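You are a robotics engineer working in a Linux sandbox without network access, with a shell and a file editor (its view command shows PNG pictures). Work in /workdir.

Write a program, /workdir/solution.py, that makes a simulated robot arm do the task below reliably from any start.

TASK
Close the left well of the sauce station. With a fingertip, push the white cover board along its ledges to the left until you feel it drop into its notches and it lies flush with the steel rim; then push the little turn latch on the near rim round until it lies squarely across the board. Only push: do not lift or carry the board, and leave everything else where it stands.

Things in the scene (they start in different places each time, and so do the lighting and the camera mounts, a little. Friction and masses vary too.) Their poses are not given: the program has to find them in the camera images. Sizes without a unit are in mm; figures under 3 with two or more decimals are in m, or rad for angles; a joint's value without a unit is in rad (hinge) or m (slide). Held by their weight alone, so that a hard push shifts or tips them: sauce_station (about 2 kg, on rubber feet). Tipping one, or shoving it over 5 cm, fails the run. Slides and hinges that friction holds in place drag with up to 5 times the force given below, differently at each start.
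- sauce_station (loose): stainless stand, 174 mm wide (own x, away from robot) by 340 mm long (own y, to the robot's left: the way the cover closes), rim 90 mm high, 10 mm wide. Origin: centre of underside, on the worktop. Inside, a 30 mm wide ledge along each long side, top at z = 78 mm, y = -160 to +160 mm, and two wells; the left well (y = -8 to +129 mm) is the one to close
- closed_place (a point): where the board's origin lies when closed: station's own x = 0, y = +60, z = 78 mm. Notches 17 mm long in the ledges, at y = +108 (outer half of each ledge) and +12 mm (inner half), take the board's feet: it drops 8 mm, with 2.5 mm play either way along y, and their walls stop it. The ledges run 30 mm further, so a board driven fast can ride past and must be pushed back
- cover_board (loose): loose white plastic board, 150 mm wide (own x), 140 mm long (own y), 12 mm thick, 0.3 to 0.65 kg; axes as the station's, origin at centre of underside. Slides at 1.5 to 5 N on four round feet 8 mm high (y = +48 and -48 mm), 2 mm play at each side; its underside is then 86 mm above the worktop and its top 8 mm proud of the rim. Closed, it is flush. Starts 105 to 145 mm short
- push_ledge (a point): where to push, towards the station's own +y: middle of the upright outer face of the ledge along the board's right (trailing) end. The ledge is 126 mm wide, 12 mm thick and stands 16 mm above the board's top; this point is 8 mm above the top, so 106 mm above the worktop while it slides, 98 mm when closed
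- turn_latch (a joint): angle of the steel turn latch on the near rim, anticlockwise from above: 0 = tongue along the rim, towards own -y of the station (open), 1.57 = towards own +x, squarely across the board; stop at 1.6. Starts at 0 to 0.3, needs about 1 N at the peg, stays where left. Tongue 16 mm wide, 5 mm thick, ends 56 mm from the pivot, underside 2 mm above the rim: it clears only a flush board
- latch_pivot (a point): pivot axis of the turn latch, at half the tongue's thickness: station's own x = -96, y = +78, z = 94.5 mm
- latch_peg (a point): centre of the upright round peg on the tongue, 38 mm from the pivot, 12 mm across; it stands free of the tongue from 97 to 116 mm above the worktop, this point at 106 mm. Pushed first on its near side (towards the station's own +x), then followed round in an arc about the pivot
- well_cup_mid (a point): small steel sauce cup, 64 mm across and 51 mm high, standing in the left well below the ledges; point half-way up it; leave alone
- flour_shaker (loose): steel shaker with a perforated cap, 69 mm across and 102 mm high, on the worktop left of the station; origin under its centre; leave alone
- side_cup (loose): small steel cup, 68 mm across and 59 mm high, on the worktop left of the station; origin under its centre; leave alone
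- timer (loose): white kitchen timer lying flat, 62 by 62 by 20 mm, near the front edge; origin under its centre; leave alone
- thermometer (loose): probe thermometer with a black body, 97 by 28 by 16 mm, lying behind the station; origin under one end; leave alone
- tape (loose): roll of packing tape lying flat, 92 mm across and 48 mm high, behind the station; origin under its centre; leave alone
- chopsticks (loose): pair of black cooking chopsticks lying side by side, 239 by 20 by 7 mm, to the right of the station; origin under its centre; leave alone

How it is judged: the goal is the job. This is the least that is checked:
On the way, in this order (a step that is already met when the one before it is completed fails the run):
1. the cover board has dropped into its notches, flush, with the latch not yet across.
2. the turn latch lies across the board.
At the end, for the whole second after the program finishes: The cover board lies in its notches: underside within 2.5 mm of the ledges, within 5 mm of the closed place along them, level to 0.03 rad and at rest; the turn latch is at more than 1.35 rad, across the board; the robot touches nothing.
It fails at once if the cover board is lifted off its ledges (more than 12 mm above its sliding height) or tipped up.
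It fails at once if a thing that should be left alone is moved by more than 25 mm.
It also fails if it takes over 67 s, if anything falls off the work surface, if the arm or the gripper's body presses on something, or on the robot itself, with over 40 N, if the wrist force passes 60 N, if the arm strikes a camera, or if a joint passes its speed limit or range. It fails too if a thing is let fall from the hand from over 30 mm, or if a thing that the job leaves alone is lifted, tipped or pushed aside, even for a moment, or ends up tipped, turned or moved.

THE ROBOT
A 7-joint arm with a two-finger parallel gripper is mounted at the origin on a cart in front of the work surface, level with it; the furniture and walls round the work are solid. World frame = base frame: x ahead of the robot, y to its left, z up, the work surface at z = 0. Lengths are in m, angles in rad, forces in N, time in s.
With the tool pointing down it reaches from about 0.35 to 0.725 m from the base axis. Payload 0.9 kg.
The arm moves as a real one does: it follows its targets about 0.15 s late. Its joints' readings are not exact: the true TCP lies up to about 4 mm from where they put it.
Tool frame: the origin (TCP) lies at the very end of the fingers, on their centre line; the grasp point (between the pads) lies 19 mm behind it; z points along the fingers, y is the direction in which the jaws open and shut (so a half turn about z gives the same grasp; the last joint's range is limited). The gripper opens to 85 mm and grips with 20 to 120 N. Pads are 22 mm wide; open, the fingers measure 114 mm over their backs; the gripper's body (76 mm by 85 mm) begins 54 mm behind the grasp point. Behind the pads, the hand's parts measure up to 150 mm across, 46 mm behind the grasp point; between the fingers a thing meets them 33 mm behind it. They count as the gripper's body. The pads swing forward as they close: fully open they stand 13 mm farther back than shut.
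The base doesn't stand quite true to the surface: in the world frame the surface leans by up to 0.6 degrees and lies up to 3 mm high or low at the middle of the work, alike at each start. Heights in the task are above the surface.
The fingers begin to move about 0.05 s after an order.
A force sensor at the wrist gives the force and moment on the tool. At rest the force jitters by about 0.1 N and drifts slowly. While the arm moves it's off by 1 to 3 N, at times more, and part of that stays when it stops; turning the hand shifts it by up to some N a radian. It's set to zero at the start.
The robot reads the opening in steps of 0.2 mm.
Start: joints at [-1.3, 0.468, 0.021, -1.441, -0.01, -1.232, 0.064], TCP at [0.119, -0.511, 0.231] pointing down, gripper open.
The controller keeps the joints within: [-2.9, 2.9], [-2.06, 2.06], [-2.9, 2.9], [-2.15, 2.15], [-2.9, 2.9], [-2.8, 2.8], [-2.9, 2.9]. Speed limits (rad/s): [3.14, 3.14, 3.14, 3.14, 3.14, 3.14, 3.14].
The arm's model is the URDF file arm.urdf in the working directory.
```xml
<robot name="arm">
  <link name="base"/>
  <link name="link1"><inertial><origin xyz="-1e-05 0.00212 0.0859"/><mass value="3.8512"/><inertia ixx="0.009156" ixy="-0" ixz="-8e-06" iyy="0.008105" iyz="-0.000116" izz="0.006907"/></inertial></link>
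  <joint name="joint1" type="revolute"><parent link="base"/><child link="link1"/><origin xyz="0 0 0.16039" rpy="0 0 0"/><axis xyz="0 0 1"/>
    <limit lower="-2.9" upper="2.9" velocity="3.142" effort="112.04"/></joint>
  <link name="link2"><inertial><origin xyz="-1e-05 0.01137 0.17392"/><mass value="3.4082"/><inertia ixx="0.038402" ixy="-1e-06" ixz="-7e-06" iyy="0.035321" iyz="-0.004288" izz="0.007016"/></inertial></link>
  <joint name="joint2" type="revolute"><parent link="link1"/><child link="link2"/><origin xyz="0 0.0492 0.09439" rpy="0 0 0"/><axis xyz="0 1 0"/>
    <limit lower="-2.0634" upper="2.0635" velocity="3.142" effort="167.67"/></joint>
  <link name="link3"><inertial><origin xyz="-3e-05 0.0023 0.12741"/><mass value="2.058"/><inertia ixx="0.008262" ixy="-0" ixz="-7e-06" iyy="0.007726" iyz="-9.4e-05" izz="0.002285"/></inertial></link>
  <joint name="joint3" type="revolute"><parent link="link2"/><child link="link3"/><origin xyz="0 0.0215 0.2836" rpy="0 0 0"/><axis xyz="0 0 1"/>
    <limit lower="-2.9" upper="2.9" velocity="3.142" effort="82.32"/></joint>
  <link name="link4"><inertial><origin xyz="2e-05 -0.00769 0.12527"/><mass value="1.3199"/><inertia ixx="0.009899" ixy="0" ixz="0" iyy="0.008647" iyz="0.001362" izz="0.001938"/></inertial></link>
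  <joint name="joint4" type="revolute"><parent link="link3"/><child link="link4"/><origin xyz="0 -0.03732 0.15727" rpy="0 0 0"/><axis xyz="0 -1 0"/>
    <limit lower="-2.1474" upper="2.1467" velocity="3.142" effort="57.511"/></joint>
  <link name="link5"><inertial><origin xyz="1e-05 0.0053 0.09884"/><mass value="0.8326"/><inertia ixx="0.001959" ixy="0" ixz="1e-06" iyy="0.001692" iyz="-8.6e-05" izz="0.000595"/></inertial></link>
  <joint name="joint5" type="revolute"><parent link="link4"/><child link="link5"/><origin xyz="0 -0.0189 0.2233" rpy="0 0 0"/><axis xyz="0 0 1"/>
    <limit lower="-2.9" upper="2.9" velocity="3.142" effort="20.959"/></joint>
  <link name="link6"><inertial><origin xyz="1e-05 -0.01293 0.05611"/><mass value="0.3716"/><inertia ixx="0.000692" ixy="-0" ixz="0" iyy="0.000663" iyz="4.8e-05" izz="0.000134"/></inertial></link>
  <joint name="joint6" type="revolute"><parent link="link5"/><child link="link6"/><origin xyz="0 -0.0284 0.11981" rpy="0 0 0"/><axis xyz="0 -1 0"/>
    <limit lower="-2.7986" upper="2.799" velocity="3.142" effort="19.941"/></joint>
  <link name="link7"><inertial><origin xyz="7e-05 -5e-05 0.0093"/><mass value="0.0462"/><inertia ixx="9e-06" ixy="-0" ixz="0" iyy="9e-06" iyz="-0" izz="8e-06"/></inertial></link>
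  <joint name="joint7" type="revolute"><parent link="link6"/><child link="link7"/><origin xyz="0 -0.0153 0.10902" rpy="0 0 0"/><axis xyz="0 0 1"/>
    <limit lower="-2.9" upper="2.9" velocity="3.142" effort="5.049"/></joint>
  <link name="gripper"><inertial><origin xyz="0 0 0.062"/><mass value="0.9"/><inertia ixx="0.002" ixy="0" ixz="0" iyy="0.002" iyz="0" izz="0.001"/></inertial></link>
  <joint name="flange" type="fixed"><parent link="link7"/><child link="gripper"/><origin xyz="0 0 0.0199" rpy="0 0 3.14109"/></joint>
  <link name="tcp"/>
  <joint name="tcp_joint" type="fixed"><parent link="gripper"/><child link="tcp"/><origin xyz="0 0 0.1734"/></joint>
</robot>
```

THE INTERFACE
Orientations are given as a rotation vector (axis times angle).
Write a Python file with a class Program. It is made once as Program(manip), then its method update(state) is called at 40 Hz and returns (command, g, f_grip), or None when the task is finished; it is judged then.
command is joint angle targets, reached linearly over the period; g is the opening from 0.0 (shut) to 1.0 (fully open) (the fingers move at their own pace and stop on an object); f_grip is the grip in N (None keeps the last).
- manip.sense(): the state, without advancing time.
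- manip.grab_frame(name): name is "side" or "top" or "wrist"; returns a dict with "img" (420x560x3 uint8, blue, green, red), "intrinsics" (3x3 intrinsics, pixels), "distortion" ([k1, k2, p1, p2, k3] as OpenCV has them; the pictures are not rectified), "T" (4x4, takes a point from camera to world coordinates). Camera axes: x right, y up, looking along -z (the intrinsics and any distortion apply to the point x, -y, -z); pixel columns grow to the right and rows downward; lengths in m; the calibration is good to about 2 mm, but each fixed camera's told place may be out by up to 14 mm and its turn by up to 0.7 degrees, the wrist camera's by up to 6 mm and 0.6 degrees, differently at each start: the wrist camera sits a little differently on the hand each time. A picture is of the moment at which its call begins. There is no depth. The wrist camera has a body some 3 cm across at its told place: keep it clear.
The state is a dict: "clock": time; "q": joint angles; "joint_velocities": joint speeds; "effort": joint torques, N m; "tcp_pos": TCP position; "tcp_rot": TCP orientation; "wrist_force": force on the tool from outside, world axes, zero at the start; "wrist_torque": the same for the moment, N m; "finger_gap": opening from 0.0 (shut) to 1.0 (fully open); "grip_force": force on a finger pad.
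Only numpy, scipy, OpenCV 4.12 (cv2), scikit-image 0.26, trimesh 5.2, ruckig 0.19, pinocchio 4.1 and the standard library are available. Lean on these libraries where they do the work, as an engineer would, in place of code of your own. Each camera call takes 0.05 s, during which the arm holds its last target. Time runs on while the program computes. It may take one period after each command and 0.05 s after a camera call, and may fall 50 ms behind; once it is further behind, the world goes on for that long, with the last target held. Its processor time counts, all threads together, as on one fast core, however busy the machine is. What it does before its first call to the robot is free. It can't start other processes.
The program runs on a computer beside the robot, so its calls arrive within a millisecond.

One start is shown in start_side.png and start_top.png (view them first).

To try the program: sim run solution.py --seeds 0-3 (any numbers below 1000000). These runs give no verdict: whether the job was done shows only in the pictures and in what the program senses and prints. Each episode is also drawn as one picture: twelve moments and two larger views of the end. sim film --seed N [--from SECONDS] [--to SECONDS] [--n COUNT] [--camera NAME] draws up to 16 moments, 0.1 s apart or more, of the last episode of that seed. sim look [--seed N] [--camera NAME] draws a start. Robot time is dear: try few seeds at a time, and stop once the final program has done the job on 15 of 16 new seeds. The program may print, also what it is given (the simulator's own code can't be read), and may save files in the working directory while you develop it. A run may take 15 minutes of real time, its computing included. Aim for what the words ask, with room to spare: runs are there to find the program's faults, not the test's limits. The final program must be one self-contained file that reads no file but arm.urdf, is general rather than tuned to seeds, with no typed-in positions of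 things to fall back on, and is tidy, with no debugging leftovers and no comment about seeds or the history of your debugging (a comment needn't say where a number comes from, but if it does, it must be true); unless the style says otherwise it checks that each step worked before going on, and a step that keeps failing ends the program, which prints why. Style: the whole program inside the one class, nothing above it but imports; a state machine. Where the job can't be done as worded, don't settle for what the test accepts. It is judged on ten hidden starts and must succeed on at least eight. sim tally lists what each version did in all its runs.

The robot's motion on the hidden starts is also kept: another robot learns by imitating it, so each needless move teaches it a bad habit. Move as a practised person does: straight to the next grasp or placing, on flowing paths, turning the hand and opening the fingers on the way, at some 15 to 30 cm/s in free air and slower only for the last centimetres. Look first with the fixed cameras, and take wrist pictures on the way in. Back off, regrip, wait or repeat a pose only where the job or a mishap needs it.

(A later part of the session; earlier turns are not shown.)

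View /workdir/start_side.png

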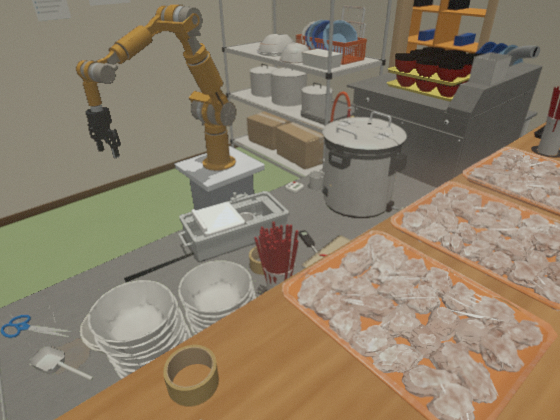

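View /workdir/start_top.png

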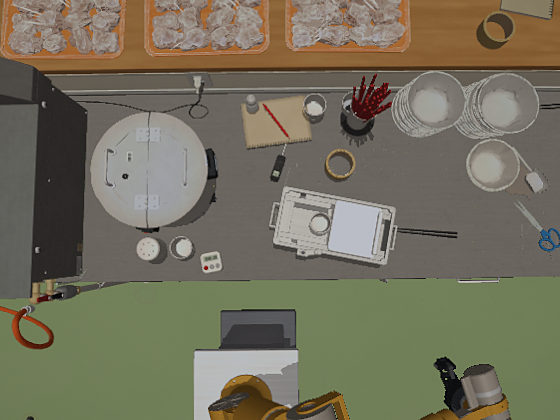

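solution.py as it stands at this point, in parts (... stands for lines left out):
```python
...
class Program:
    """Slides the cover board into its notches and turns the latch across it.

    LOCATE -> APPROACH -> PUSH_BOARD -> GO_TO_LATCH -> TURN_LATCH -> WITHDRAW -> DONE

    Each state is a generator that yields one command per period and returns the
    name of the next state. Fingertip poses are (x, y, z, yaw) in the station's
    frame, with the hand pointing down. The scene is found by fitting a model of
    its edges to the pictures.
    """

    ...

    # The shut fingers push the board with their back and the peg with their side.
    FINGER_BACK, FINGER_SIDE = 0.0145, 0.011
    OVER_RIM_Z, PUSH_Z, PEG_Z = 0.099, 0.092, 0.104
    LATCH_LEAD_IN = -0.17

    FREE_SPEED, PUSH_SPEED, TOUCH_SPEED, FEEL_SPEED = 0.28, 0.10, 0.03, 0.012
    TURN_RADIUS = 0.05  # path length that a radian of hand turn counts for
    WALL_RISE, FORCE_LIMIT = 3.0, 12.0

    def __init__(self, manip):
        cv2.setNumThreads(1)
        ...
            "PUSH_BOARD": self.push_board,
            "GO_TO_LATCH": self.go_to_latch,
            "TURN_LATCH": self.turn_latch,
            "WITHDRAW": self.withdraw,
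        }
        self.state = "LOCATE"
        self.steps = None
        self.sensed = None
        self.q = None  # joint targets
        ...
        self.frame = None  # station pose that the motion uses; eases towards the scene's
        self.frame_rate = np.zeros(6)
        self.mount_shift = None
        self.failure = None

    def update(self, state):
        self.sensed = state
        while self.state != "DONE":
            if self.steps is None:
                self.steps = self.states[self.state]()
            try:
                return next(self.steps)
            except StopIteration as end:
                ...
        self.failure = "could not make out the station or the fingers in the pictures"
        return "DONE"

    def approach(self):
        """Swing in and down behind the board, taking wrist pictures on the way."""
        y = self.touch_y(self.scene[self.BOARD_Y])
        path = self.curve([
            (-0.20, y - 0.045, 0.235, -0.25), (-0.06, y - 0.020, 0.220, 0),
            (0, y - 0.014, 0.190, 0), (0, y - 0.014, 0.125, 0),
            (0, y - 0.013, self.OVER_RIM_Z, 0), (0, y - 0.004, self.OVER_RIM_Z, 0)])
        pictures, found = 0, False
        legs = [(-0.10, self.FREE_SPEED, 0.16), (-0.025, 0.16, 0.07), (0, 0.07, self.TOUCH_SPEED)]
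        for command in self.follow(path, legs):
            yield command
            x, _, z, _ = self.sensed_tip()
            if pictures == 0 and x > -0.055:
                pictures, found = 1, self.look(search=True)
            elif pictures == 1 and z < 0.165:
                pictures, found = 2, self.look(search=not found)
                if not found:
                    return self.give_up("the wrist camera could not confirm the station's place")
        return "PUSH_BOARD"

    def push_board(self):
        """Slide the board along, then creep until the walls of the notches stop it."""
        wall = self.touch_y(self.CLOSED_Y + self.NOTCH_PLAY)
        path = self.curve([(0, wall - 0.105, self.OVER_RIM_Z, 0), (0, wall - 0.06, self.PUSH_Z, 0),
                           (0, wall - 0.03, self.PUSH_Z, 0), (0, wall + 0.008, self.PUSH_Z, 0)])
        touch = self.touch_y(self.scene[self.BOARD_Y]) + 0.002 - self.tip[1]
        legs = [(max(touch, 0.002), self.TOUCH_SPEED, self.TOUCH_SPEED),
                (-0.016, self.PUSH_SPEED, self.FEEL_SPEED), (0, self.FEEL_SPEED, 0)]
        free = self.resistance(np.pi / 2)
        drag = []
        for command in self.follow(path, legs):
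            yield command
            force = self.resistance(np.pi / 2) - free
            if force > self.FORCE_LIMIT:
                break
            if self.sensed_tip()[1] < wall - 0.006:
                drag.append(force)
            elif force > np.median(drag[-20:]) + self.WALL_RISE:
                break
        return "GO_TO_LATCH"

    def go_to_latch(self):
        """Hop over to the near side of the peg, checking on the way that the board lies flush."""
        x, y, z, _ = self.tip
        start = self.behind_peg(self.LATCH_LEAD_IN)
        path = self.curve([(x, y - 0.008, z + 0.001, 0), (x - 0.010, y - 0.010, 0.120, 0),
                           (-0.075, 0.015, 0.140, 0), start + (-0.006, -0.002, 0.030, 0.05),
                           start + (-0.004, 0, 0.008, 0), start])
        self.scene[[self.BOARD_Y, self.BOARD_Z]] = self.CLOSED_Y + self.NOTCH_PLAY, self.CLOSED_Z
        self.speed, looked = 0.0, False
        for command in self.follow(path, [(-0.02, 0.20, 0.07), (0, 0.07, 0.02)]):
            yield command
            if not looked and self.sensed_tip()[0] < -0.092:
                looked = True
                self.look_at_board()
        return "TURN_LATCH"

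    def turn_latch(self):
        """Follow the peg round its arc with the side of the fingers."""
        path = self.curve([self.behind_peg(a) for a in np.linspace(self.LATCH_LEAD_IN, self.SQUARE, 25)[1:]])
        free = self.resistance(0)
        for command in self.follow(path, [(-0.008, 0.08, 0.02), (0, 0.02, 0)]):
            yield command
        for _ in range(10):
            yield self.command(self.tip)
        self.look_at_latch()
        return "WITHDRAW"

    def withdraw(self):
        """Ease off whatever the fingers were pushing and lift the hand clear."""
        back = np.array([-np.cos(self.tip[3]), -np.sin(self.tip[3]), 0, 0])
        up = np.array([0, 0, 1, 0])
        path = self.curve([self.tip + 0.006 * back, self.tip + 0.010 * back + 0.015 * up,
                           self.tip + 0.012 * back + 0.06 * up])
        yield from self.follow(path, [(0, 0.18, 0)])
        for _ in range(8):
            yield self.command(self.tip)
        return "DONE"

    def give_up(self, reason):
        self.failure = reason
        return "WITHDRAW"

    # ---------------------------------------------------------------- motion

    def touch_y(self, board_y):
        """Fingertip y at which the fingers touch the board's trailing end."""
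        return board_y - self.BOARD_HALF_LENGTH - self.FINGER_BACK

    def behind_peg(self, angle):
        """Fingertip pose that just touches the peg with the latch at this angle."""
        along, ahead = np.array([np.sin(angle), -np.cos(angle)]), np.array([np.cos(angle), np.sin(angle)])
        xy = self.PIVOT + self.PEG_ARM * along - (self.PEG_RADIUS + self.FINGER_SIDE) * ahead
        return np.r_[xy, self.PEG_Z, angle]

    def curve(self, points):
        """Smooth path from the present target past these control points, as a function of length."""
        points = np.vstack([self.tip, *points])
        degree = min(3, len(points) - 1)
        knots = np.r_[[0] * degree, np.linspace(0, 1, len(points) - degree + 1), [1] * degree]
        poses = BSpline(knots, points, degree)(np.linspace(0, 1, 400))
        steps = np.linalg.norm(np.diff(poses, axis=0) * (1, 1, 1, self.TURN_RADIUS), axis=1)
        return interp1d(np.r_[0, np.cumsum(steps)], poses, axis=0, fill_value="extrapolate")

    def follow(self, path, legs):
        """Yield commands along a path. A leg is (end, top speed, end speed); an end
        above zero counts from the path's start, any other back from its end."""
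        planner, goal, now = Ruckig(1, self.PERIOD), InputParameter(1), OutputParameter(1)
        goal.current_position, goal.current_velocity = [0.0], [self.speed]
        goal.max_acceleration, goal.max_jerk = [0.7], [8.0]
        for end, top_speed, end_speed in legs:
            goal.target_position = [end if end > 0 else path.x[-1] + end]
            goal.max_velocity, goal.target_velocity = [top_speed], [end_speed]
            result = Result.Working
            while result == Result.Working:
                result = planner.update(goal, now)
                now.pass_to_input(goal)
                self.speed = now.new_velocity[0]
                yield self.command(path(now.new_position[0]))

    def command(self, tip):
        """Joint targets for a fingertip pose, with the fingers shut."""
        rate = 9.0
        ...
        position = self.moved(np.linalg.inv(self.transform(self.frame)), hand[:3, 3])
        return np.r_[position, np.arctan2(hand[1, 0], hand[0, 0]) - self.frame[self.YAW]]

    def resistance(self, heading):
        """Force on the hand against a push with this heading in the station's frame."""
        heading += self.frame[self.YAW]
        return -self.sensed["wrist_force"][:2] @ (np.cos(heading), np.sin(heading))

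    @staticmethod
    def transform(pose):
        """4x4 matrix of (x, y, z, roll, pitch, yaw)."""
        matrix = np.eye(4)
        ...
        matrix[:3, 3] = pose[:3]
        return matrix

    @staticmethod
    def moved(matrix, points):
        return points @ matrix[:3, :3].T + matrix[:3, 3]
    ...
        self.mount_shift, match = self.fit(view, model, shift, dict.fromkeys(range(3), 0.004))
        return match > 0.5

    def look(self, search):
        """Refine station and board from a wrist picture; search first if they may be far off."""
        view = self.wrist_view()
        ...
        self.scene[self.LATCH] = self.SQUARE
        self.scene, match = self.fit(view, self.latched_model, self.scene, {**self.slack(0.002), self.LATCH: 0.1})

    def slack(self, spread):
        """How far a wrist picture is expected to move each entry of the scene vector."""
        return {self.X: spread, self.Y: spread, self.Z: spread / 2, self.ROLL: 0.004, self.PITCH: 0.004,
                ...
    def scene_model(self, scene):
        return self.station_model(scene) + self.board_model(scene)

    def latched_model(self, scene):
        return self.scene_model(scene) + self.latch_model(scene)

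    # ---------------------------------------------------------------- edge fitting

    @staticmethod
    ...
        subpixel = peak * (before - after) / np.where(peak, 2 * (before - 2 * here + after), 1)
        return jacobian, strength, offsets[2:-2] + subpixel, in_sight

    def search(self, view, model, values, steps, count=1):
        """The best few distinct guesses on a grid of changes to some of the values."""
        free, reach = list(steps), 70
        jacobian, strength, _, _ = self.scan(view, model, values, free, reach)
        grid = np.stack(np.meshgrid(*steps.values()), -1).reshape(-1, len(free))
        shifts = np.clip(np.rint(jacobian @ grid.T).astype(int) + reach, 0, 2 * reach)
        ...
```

```bash
cd /workdir; python3 - <<'E'
s=open('solution.py').read()
def between(a,b,new):
    global s
    i=s.index(a); j=s.index(b,i); s=s[:i]+new+s[j:]
def rep(a,b):
    global s
    assert s.count(a)==1,a; s=s.replace(a,b)
rep('''WITHDRAW -> DONE

''','''WITHDRAW -> DONE

    After a mishap: BACK_OFF leads to a fresh APPROACH, and PUSH_BACK returns a board
    that rode past its notches. A step that fails three times ends the program.

''')
rep('''    OVER_RIM_Z, PUSH_Z, PEG_Z = 0.099, 0.092, 0.104
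    LATCH_LEAD_IN = -0.17
''','''    OVER_RIM_Z, PUSH_Z, OVER_BOARD_Z, PEG_Z = 0.099, 0.092, 0.103, 0.104
    LATCH_LEAD_IN, LATCH_AIM, LATCH_TOLERANCE = -0.17, 1.555, 0.07
''')
rep("    WALL_RISE, FORCE_LIMIT = 3.0, 12.0\n","    WALL_RISE, FORCE_LIMIT = 2.5, 12.0\n    GOOD_MATCH = 0.4  # share of a model's edge points that a picture must confirm\n")
rep('''            "WITHDRAW": self.withdraw,
''','''            "WITHDRAW": self.withdraw,
            "BACK_OFF": self.back_off,
            "PUSH_BACK": self.push_back,
''')
rep('''        self.failure = None
''','''        self.station_confirmed = False
        self.heading = np.pi / 2  # of the latest push
        self.latch_aim = self.LATCH_AIM
        self.mishaps = Counter()
        self.failure = None
''')
s="from collections import Counter\n\n"+s
between("    def approach(self):","    # ---------------------------------------------------------------- motion",'''    def approach(self):
        """Swing in and down behind the board, taking two wrist pictures on the way."""
        y = self.touch_y(self.scene[self.BOARD_Y])
        swing = [(-0.20, y - 0.045, 0.235, -0.25), (-0.06, y - 0.020, 0.220, 0)]
        path = self.curve([point for point in swing if point[0] > self.tip[0]] + [
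            (0, y - 0.014, 0.190, 0), (0, y - 0.014, 0.125, 0),
            (0, y - 0.013, self.OVER_RIM_Z, 0), (0, y - 0.004, self.OVER_RIM_Z, 0)])
        legs = [(-0.10, self.FREE_SPEED, 0.16), (-0.025, 0.16, 0.07), (0, 0.07, self.TOUCH_SPEED)]
        self.heading, pictures = np.pi / 2, 0
        for command in self.follow(path, legs):
            yield command
            x, _, z, _ = self.sensed_tip()
            if self.blocked():
                return self.retry("approach", "the hand bumped into something", "BACK_OFF")
            if (pictures == 0 and x > -0.055) or (pictures == 1 and z < 0.165):
                pictures += 1
                self.look_at_station()
                if pictures == 2 and not self.station_confirmed:
                    return self.retry("approach", "the wrist camera did not find the station", "BACK_OFF")
        return "PUSH_BOARD"

    def push_board(self):
        """Slide the board along, then creep on until it has dropped and the notches stop it."""
        wall = self.touch_y(self.CLOSED_Y + self.NOTCH_PLAY)
        # The fingers sink once they are inside the rim, to stay on the ledge when the board drops.
        path = self.curve([(0, y, np.interp(y, (-0.135, -0.105), (self.OVER_RIM_Z, self.PUSH_Z)), 0)
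                           for y in np.linspace(self.tip[1], wall + 0.006, 16)[1:]])
        gap = self.touch_y(self.scene[self.BOARD_Y]) - self.tip[1]
        legs = [(max(gap, 0) + 0.002, self.TOUCH_SPEED, self.TOUCH_SPEED),
                (-0.014, self.PUSH_SPEED, self.FEEL_SPEED), (0, self.FEEL_SPEED, 0)]
        drag = [self.resistance()]
        for command in self.follow(path, legs):
            yield command
            y = self.sensed_tip()[1]
            if y < wall - 0.010:
                drag.append(self.resistance())
            at_wall = y > wall - 0.005 and self.resistance() > np.median(drag[-20:]) + self.WALL_RISE
            if at_wall or self.blocked():
                self.halt()
                break
        return "GO_TO_LATCH"

    def go_to_latch(self):
        """Hop over to the near side of the peg, checking on the way that the board lies flush."""
        start = self.behind_peg(self.LATCH_LEAD_IN)
        path = self.curve(self.ease_off(0.130) + [
            (-0.075, 0.015, 0.140, 0), start + (-0.006, -0.002, 0.030, 0.05), start + (-0.004, 0, 0.008, 0), start])
        self.latch_aim, looked = self.LATCH_AIM, False
        for command in self.follow(path, [(-0.02, 0.20, 0.07), (0, 0.07, 0.02)]):
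            yield command
            x, _, z, _ = self.sensed_tip()
            if looked and self.blocked():
                return self.retry("latch", "the hand bumped into something beside the latch", "GO_TO_LATCH")
            if not looked and x < -0.092 and z > 0.12:
                looked, self.heading = True, 0.0
                if not self.board_is_flush():
                    past = self.scene[self.BOARD_Y] > self.CLOSED_Y + 2 * self.NOTCH_PLAY
                    return self.retry("board", "the board is not in its notches", "PUSH_BACK" if past else "BACK_OFF")
        return "TURN_LATCH"

    def turn_latch(self):
        """Follow the peg round its arc with the side of the fingers, and check where it ends up."""
        path = self.curve([self.behind_peg(angle) for angle in np.linspace(self.tip[3], self.latch_aim, 25)[1:]])
        for command in self.follow(path, [(-0.008, 0.08, 0.02), (0, 0.02, 0)]):
            yield command
            self.heading = self.tip[3]
            if self.blocked():
                self.halt()
                break
        yield from self.settle()
        shortfall = self.SQUARE - self.latch_angle()
        if shortfall < self.LATCH_TOLERANCE:
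            return "WITHDRAW"
        self.latch_aim = self.tip[3] + shortfall
        return self.retry("latch", "the latch is not across the board", "TURN_LATCH" if shortfall < 0.25 else "GO_TO_LATCH")

    def withdraw(self):
        """Lift the hand clear."""
        yield from self.follow(self.curve(self.ease_off(max(0.16, self.tip[2]))), [(0, 0.18, 0)])
        yield from self.settle()
        return "DONE"

    def back_off(self):
        """Rise to where the wrist camera sees the board and the station, to approach afresh."""
        y = self.touch_y(self.scene[self.BOARD_Y])
        yield from self.follow(self.curve(self.ease_off(0.19) + [(-0.058, y - 0.02, 0.215, 0)]), [(0, 0.20, 0)])
        yield from self.settle()
        self.station_confirmed = False
        return "APPROACH"

    def push_back(self):
        """Push a board that rode past back to its notches, by the inner face of its ledge."""
        across = self.LEDGE_THICKNESS + 2 * self.FINGER_BACK
        start, end = self.touch_y(self.scene[self.BOARD_Y]) + across + 0.010, self.touch_y(self.CLOSED_Y) + across
        path = self.curve(self.ease_off(0.15) + [(0, start, 0.15, 0), (0, start, 0.12, 0)] + [
            (0, y, self.OVER_BOARD_Z, 0) for y in np.linspace(start, end, 6)])
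        self.heading = -np.pi / 2
        for command in self.follow(path, [(end - start - 0.005, 0.18, self.TOUCH_SPEED), (0, self.TOUCH_SPEED, 0)]):
            yield command
            if self.blocked():
                self.halt()
                break
        yield from self.settle()
        return "GO_TO_LATCH"

    def retry(self, step, reason, state):
        """Stop, and name the state that tries again or, if the step keeps failing, gives up."""
        self.halt()
        self.mishaps[step] += 1
        if self.mishaps[step] < self.TRIES:
            print(f"Trying again: {reason}.")
            return state
        self.failure = f"{reason} after {self.TRIES} tries"
        return "WITHDRAW"

''')
rep('''    def curve(self, points):''','''    def ease_off(self, height):
        """Control points that back away from the latest push and rise to this height."""
        x, y, z, yaw = self.tip
        return [(x - back * np.cos(self.heading), y - back * np.sin(self.heading), z + rise * (height - z), yaw)
                for back, rise in ((0.006, 0.0), (0.010, 0.25), (0.011, 1.0))]

    def curve(self, points):''')
rep('''        for end, top_speed, end_speed in legs:
            goal.target_position = [end if end > 0 else path.x[-1] + end]
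''','''        for end, top_speed, end_speed in legs:
            goal.target_position = [end if end > 0 else path.x[-1] + end]
            if end != 0 and goal.target_position[0] < goal.current_position[0] + 0.001:
                continue
''')
rep('''    def command(self, tip):''','''    def halt(self):
        """Draw the target back to where the lagging arm is, so that it presses no further."""
        self.tip, self.speed = self.sensed_tip(), 0.0

    def settle(self):
        """Let the arm catch up with its target."""
        for _ in range(7):
            yield self.command(self.tip)

    def command(self, tip):''')
between("    def resistance(self, heading):","    @staticmethod\n    def transform",'''    def resistance(self):
        """Force on the hand against the direction of the push."""
        heading = self.frame[self.YAW] + self.heading
        return -self.sensed["wrist_force"][:2] @ (np.cos(heading), np.sin(heading))

    def blocked(self):
        """Whether the force has grown, since this state began, beyond what any push needs."""
        return np.linalg.norm(self.sensed["wrist_force"] - self.force_at_entry) > self.FORCE_LIMIT

''')
rep('''                self.steps = self.states[self.state]()
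''','''                self.steps = self.states[self.state]()
''')
rep('''        """Whether the force has grown, since this state began, beyond what any push needs."""
        return np.linalg.norm(self.sensed["wrist_force"] - self.force_at_entry) > self.FORCE_LIMIT''','''        """Whether the force on the hand is beyond what any of the pushes needs."""
        return np.linalg.norm(self.sensed["wrist_force"] - self.force_bias) > self.FORCE_LIMIT''')
rep("        self.station_confirmed = False\n        self.heading","        self.force_bias = np.zeros(3)  # the sensor's reading with the hand in free air\n        self.station_confirmed = False\n        self.heading")
rep("                pictures += 1\n","                pictures, self.force_bias = pictures + 1, np.array(self.sensed[\"wrist_force\"])\n")
between("    def look(self, search):","    def slack(self",'''    def look_at_station(self):
        """Refine station and board from a wrist picture, searching widely until one has confirmed them."""
        view = self.wrist_view()
        guesses, spread = [self.scene], 0.003
        if not self.station_confirmed:
            offsets, spread = np.arange(-40, 41, 2) / 1000, 0.006
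            guesses = self.search(view, self.scene_model, self.scene, {self.X: offsets, self.Y: offsets}, 3)
        scene, match = self.best_fit(view, self.scene_model, guesses, self.slack(spread))
        if match > self.GOOD_MATCH:
            self.scene, self.station_confirmed = scene, True

    def board_is_flush(self):
        """Refine the station near the latch, and measure how far along and how high the board lies."""
        view = self.wrist_view()
        closed = self.scene.copy()
        closed[[self.BOARD_Y, self.BOARD_Z]] = self.CLOSED_Y + self.NOTCH_PLAY, self.CLOSED_Z
        riding = closed.copy()
        riding[self.BOARD_Z] = self.SLIDING_Z
        riding, = self.search(view, self.board_model, riding, {self.BOARD_Y: np.arange(-150, 31) / 1000})
        scene, match = self.best_fit(view, self.scene_model, (closed, riding), {**self.slack(0.002), self.BOARD_Z: 0.004})
        if match < self.GOOD_MATCH:
            return False
        self.scene = scene
        return abs(scene[self.BOARD_Y] - self.CLOSED_Y) < 0.005 and scene[self.BOARD_Z] < self.CLOSED_Z + 0.003

    def latch_angle(self):
        """Angle of the tongue where it shows against the board, or 0 if it is not seen there."""
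        view = self.wrist_view()
        scene, _ = self.fit(view, self.scene_model, self.scene, self.slack(0.002))
        scene[self.LATCH] = self.SQUARE
        scene, = self.search(view, self.latch_model, scene, {self.LATCH: np.arange(-0.3, 0.08, 0.01)})
        scene, match = self.fit(view, self.latch_model, scene, {self.LATCH: 0.1, self.X: 0.001})
        return scene[self.LATCH] if match > self.GOOD_MATCH else 0.0

''')
between("    def latched_model","    # ---------------------------------------------------------------- edge fitting","")
rep('''        free, reach = list(steps), 70
''','''        free = list(steps)
        reach = int(2000 * max(abs(step).max() for step in steps.values()))
''') if 0 else None
rep('''    def search(self, view, model, values, steps, count=1):
        """The best few distinct guesses on a grid of changes to some of the values."""
        free, reach = list(steps), 70
''','''    def search(self, view, model, values, steps, count=1, reach=70):
        """The best few distinct guesses on a grid of changes to some of the values,
        among those that move the edges by no more than reach pixels."""
        free = list(steps)
''')
rep("{self.BOARD_Y: np.arange(-150, 31) / 1000})","{self.BOARD_Y: np.arange(-150, 31) / 1000}, reach=300)")
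s+='''
    def best_fit(self, view, model, guesses, slack):
        return max((self.fit(view, model, guess, slack) for guess in guesses), key=lambda result: result[1])
'''
open('solution.py','w').write(s)
E
cat solution.py devtail.py > dev.py; sim run dev.py --seeds 7-12 | grep -v drawn && python3 plot.py 6
```

View /workdir/data/plot.png

View /workdir/data/fits.png

```text
seed 7: ran (11.47 s, 0.27 s of it while the program computed)
  peaks (forces smoothed over 0.04 s; joint_speed as a share of its limit): {'wrist_N': 5.73, 'joint_speed': 0.37}
  printed:
    0.00 APPROACH [ -367.7  -390.4   230.9 -1149.1]
    3.32 PUSH_BOARD [  -0.  -145.   102.9   -0.5]
    5.59 GO_TO_LATCH [ -0.2 -21.6  91.9  -0.9]
    7.17 TURN_LATCH [-119.9   42.9  111.1 -165.6]
    9.24 WITHDRAW [ -58.8   60.3  103.5 1550.9]
    Cover closed and latched.
    10.17 DONE [ -58.4   49.5  159.1 1556.5]
      0.00 station_model [ 554.8 -198.6    5.5    0.     0.  -192.8    0.   -65.    86.     0.     0. ] 0.85
      0.27 model [0.3 2.9 2.6] 0.89
      2.19 scene_model [ 551.7 -196.8   -1.1    2.4   -0.2 -200.4   -0.   -51.2   86.     0.7    0. ] 0.72
      2.19 scene_model [ 554.  -185.7   -1.3    1.1    0.  -199.8   -0.1  -50.6   86.     0.6    0. ] 0.56
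      2.19 scene_model [ 549.6 -207.2   -1.3    0.8    0.1 -201.    -0.   -53.5   86.    -0.3    0. ] 0.5
      2.69 scene_model [ 552.  -196.3   -0.5    3.6    0.2 -199.7   -0.5  -51.3   86.    -4.2    0. ] 0.63
      6.64 scene_model [ 552.1 -197.1   -0.6    3.7    0.7 -200.6    0.2   62.4   78.3   -2.5    0. ] 0.77
      6.64 scene_model [ 552.2 -197.4   -0.3    4.4    0.8 -201.2    2.3   74.8   87.6   -2.4    0. ] 0.75
      9.24 scene_model [ 551.8 -197.7   -0.8    2.1    1.  -200.3    0.7   62.6   78.3   -0.     0. ] 0.82
      9.24 latch_model [ 551.8 -197.7   -0.8    2.1    1.  -200.3    0.7   62.6   78.3   -0.  1580.1] 0.71
    r55485
seed 8: ran (15.13 s, 0.26 s of it while the program computed)
  peaks (forces smoothed over 0.04 s; joint_speed as a share of its limit): {'wrist_N': 5.84, 'joint_speed': 0.37}
  printed:
    0.00 APPROACH [ -416.   -314.4   230.9 -1340.6]
    3.22 PUSH_BOARD [  -0.1 -165.3  102.    -0.3]
    5.89 GO_TO_LATCH [ -0.  -20.2  92.   -0.1]
    Trying again: the board is not in its notches.
    6.94 PUSH_BACK [-93.6  23.2 138.  -61.2]
    9.38 GO_TO_LATCH [ -0.1  16.4 102.9  -0.4]
    10.83 TURN_LATCH [-120.2   42.5  111.4 -163.8]
    12.91 WITHDRAW [ -59.6   60.4  103.2 1550.4]
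    Cover closed and latched.
    13.83 DONE [ -58.2   50.   159.  1557.2]
      0.00 station_model [ 535.6 -197.5   12.5    0.     0.    -1.3    0.   -65.    86.     0.     0. ] 0.87
      0.24 model [1.4 3.5 2.5] 0.88
      2.12 scene_model [ 540.4 -191.6   -0.9    1.9    0.1   -7.7   -0.1  -69.7   86.    -1.2    0. ] 0.76
      2.12 scene_model [ 540.3 -203.7   -1.1    1.3    0.    -8.    -0.1  -71.    86.    -1.4    0. ] 0.53
      2.12 scene_model [ 540.5 -178.1   -1.2    0.4    0.1   -7.1   -0.   -71.9   86.    -0.6    0. ] 0.52
      2.57 scene_model [ 539.5 -190.8   -1.2    2.6    0.1   -7.9    1.   -69.7   86.    -1.7    0. ] 0.73
      6.94 scene_model [ 536.5 -191.2   -0.7    3.2    0.    -9.4    2.4   62.2   77.2   -1.5    0. ] 0.75
      6.94 scene_model [ 536.6 -191.4   -0.5    3.4    0.2   -9.7    3.    74.2   87.9   -2.6    0. ] 0.78
      10.33 scene_model [ 536.4 -191.6   -0.5    2.9    0.8   -9.4    2.7   62.3   77.2   -1.4    0. ] 0.75
      10.33 scene_model [ 536.4 -191.6   -0.5    3.3    0.7   -9.6    2.3   62.6   85.7   -3.8    0. ] 0.73
      12.91 scene_model [ 537.  -191.    -0.2    3.2    0.5   -8.6    2.6   62.4   77.2    0.     0. ] 0.84
      12.91 latch_model [ 536.9 -191.    -0.2    3.2    0.5   -8.6    2.6   62.4   77.2    0.  1558.7] 0.68
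    r53562
seed 9: ran (11.38 s, 0.16 s of it while the program computed)
  peaks (forces smoothed over 0.04 s; joint_speed as a share of its limit): {'wrist_N': 5.62, 'joint_speed': 0.36}
  printed:
    0.00 APPROACH [ -456.9  -271.8   230.9 -1338.1]
    3.23 PUSH_BOARD [  -0.4 -142.3  102.3   -1.3]
    5.46 GO_TO_LATCH [ -0.1 -21.5  91.9  -0.7]
    7.08 TURN_LATCH [-119.8   42.8  111.1 -165. ]
    9.16 WITHDRAW [ -59.    60.4  103.3 1550.7]
    Cover closed and latched.
    10.08 DONE [ -58.3   49.7  159.  1556.3]
      0.00 station_model [ 577.1 -241.2    6.1    0.     0.    -3.9    0.   -65.    86.     0.     0. ] 0.85
      0.16 model [ 0.1 -1.1  2.6] 0.91
      2.13 scene_model [ 568.  -245.7   -1.1    2.3   -0.3   -4.     0.2  -49.2   86.    -0.5    0. ] 0.68
      2.13 scene_model [ 568.  -235.7   -1.3    0.6    0.1   -4.     0.2  -47.9   86.    -1.1    0. ] 0.52
      2.13 scene_model [ 568.1 -205.    -1.    -0.4    0.1   -2.7    0.   -51.2   86.     1.2    0. ] 0.43
      2.61 scene_model [ 566.6 -245.4   -1.4    3.8   -1.1   -6.6    0.7  -49.4   86.    -2.3    0. ] 0.78
      6.51 scene_model [ 564.5 -245.8   -1.     4.5   -1.1   -7.1    1.    61.6   78.6   -0.9    0. ] 0.83
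      6.51 scene_model [ 564.5 -245.7   -1.1    4.6   -1.1   -7.3    2.2   61.8   83.3   -0.8    0. ] 0.77
      9.16 scene_model [ 564.2 -245.9   -1.     6.1   -1.    -8.2    1.3   62.2   78.6   -1.8    0. ] 0.84
      9.16 latch_model [ 564.1 -245.9   -1.     6.1   -1.    -8.2    1.3   62.2   78.6   -1.8 1606.3] 0.58
    r57711
seed 10: ran (11.63 s, 0.23 s of it while the program computed)
  peaks (forces smoothed over 0.04 s; joint_speed as a share of its limit): {'wrist_N': 6.22, 'joint_speed': 0.37}
  printed:
    0.00 APPROACH [ -374.9  -379.8   230.9 -1178.6]
    3.26 PUSH_BOARD [  -0.1 -162.1  101.8   -0.3]
    5.76 GO_TO_LATCH [ -0.2 -21.5  91.9  -0.8]
    7.33 TURN_LATCH [-119.9   43.   111.  -166.4]
    9.41 WITHDRAW [ -59.1   60.2  103.4 1550.8]
    Cover closed and latched.
    10.33 DONE [ -58.3   49.7  159.2 1556.4]
      0.00 station_model [ 550.8 -197.4    3.     0.     0.  -163.4    0.   -65.    86.     0.     0. ] 0.83
      0.15 model [ 3.6  4.9 -1.5] 0.89
      2.02 scene_model [ 554.8 -201.4   -0.3    2.5    0.1 -163.3   -0.4  -67.6   86.    -1.1    0. ] 0.73
      2.02 scene_model [ 557.3 -186.    -0.5    0.7    0.  -162.6   -0.4  -67.7   86.    -0.6    0. ] 0.55
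      2.02 scene_model [ 553.  -212.4   -0.6    1.3   -0.1 -163.1   -0.4  -69.6   86.    -0.6    0. ] 0.51
      2.61 scene_model [ 554.7 -201.4    0.7    4.1    0.6 -165.3   -0.5  -67.4   86.    -3.8    0. ] 0.67
      6.81 scene_model [ 554.  -202.     0.5    5.2    0.8 -161.5    0.1   62.7   77.1   -3.8    0. ] 0.71
      6.81 scene_model [ 554.1 -202.2    0.8    5.3    0.7 -162.     2.1   76.7   85.5   -2.7    0. ] 0.68
      9.41 scene_model [ 552.1 -202.    -1.1    3.6    1.9 -165.     1.4   62.8   77.1   -0.5    0. ] 0.8
      9.41 latch_model [ 552.4 -202.    -1.1    3.6    1.9 -165.     1.4   62.8   77.1   -0.5 1564.8] 0.76
    r55082
seed 11: ran (15.0 s)
  peaks (forces smoothed over 0.04 s; joint_speed as a share of its limit): {'wrist_N': 4.97, 'joint_speed': 0.21}
  printed:
    0.00 APPROACH [ -303.3  -373.9   230.8 -1074.5]
    2.88 PUSH_BOARD [  -0.2 -142.4  102.2   -0.5]
    5.20 GO_TO_LATCH [ -0.2 -20.6  91.9  -0.7]
    Trying again: the board is not in its notches.
    6.25 PUSH_BACK [-93.1  23.7 138.1 -61.1]
    8.65 GO_TO_LATCH [  0.   16.6 102.8  -0.3]
    Trying again: the board is not in its notches.
    9.60 PUSH_BACK [-94.3  27.2 136.8 -61.5]
    12.03 GO_TO_LATCH [  0.   16.5 102.8  -0.5]
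    12.97 WITHDRAW [-94.3  27.1 136.8 -61.3]
    Stopped: the board is not in its notches after 3 tries.
    13.70 DONE [-105.4   27.1  159.4  -61. ]
      0.00 station_model [ 510.4 -230.7    4.8    0.     0.  -267.4    0.   -65.    86.     0.     0. ] 0.87
      0.05 model [ 4.8 -0.2 -0.8] 0.89
      1.77 scene_model [ 530.  -231.1   -0.2   -0.2   -0.2 -281.2   -1.1  -49.    86.    -0.3    0. ] 0.6
      1.77 scene_model [ 513.9 -226.7    0.3   -1.1    0.5 -269.7    0.4  -49.2   86.    -2.3    0. ] 0.38
      1.77 scene_model [ 542.1 -234.4   -2.     0.8   -0.  -276.3   -1.6  -48.2   86.    -1.8    0. ] 0.5
      2.23 scene_model [ 529.5 -230.2   -1.1   -0.1   -0.7 -278.5   -0.6  -49.1   86.    -1.     0. ] 0.72
      6.25 scene_model [ 526.5 -229.3   -0.6    1.3   -0.9 -279.2   -0.3   62.2   77.3   -3.7    0. ] 0.6
      6.25 scene_model [ 526.6 -229.7   -0.2    1.4   -0.6 -280.4    2.4   74.8   87.5   -3.2    0. ] 0.63
      9.60 scene_model [ 525.9 -229.9   -0.3    1.    -0.6 -279.7    0.4   62.3   78.    -3.7    0. ] 0.6
      9.60 scene_model [ 526.  -230.2   -0.1    1.4   -0.5 -280.5    2.6   75.5   87.1   -2.6    0. ] 0.63
      12.97 scene_model [ 525.9 -230.1   -0.2    0.9   -0.4 -279.5    0.4   62.5   77.9   -3.2    0. ] 0.6
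      12.97 scene_model [ 526.  -230.3    0.1    1.2   -0.1 -280.4    2.5   75.6   87.    -2.1    0. ] 0.63
    r51038
seed 12: ran (11.4 s)
  peaks (forces smoothed over 0.04 s; joint_speed as a share of its limit): {'wrist_N': 5.17, 'joint_speed': 0.37}
  printed:
    0.00 APPROACH [ -330.5  -411.1   230.8 -1117.4]
    2.95 PUSH_BOARD [  -0.3 -172.1  102.5   -1.2]
    5.53 GO_TO_LATCH [  0.  -21.5  92.   -0.9]
    7.10 TURN_LATCH [-119.6   43.   111.1 -165.9]
    9.18 WITHDRAW [ -59.1   60.2  103.4 1550.8]
    Cover closed and latched.
    10.10 DONE [ -58.3   49.7  159.1 1556.4]
      0.00 station_model [ 532.9 -183.8    2.     0.     0.  -224.4    0.   -65.    86.     0.     0. ] 0.87
      0.05 model [-2.   1.7  5.2] 0.94
      1.85 scene_model [ 535.5 -193.4   -0.1    2.8   -0.1 -226.    -0.   -76.6   86.    -0.7    0. ] 0.73
      1.85 scene_model [ 539.1 -177.6   -0.1    0.1    0.1 -227.     0.   -77.8   86.    -0.7    0. ] 0.53
      1.85 scene_model [ 533.  -203.9   -0.5    2.1    0.  -225.    -0.1  -80.7   86.    -1.2    0. ] 0.58
      2.33 scene_model [ 535.4 -192.8    0.5    4.8    0.4 -226.1    0.8  -76.9   86.    -1.2    0. ] 0.74
      6.58 scene_model [ 533.6 -193.6    0.4    4.8    0.2 -224.3    0.6   62.3   77.2   -3.2    0. ] 0.77
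      6.58 scene_model [ 533.6 -193.8    0.5    5.3    0.4 -224.7    2.3   76.2   86.2   -2.     0. ] 0.75
      9.18 scene_model [ 532.  -193.8   -1.2    2.8    1.5 -227.4    2.1   62.    77.2   -0.1    0. ] 0.78
      9.18 latch_model [ 532.2 -193.8   -1.2    2.8    1.5 -227.4    2.1   62.    77.2   -0.1 1560.8] 0.77
    r53287
6 run
```

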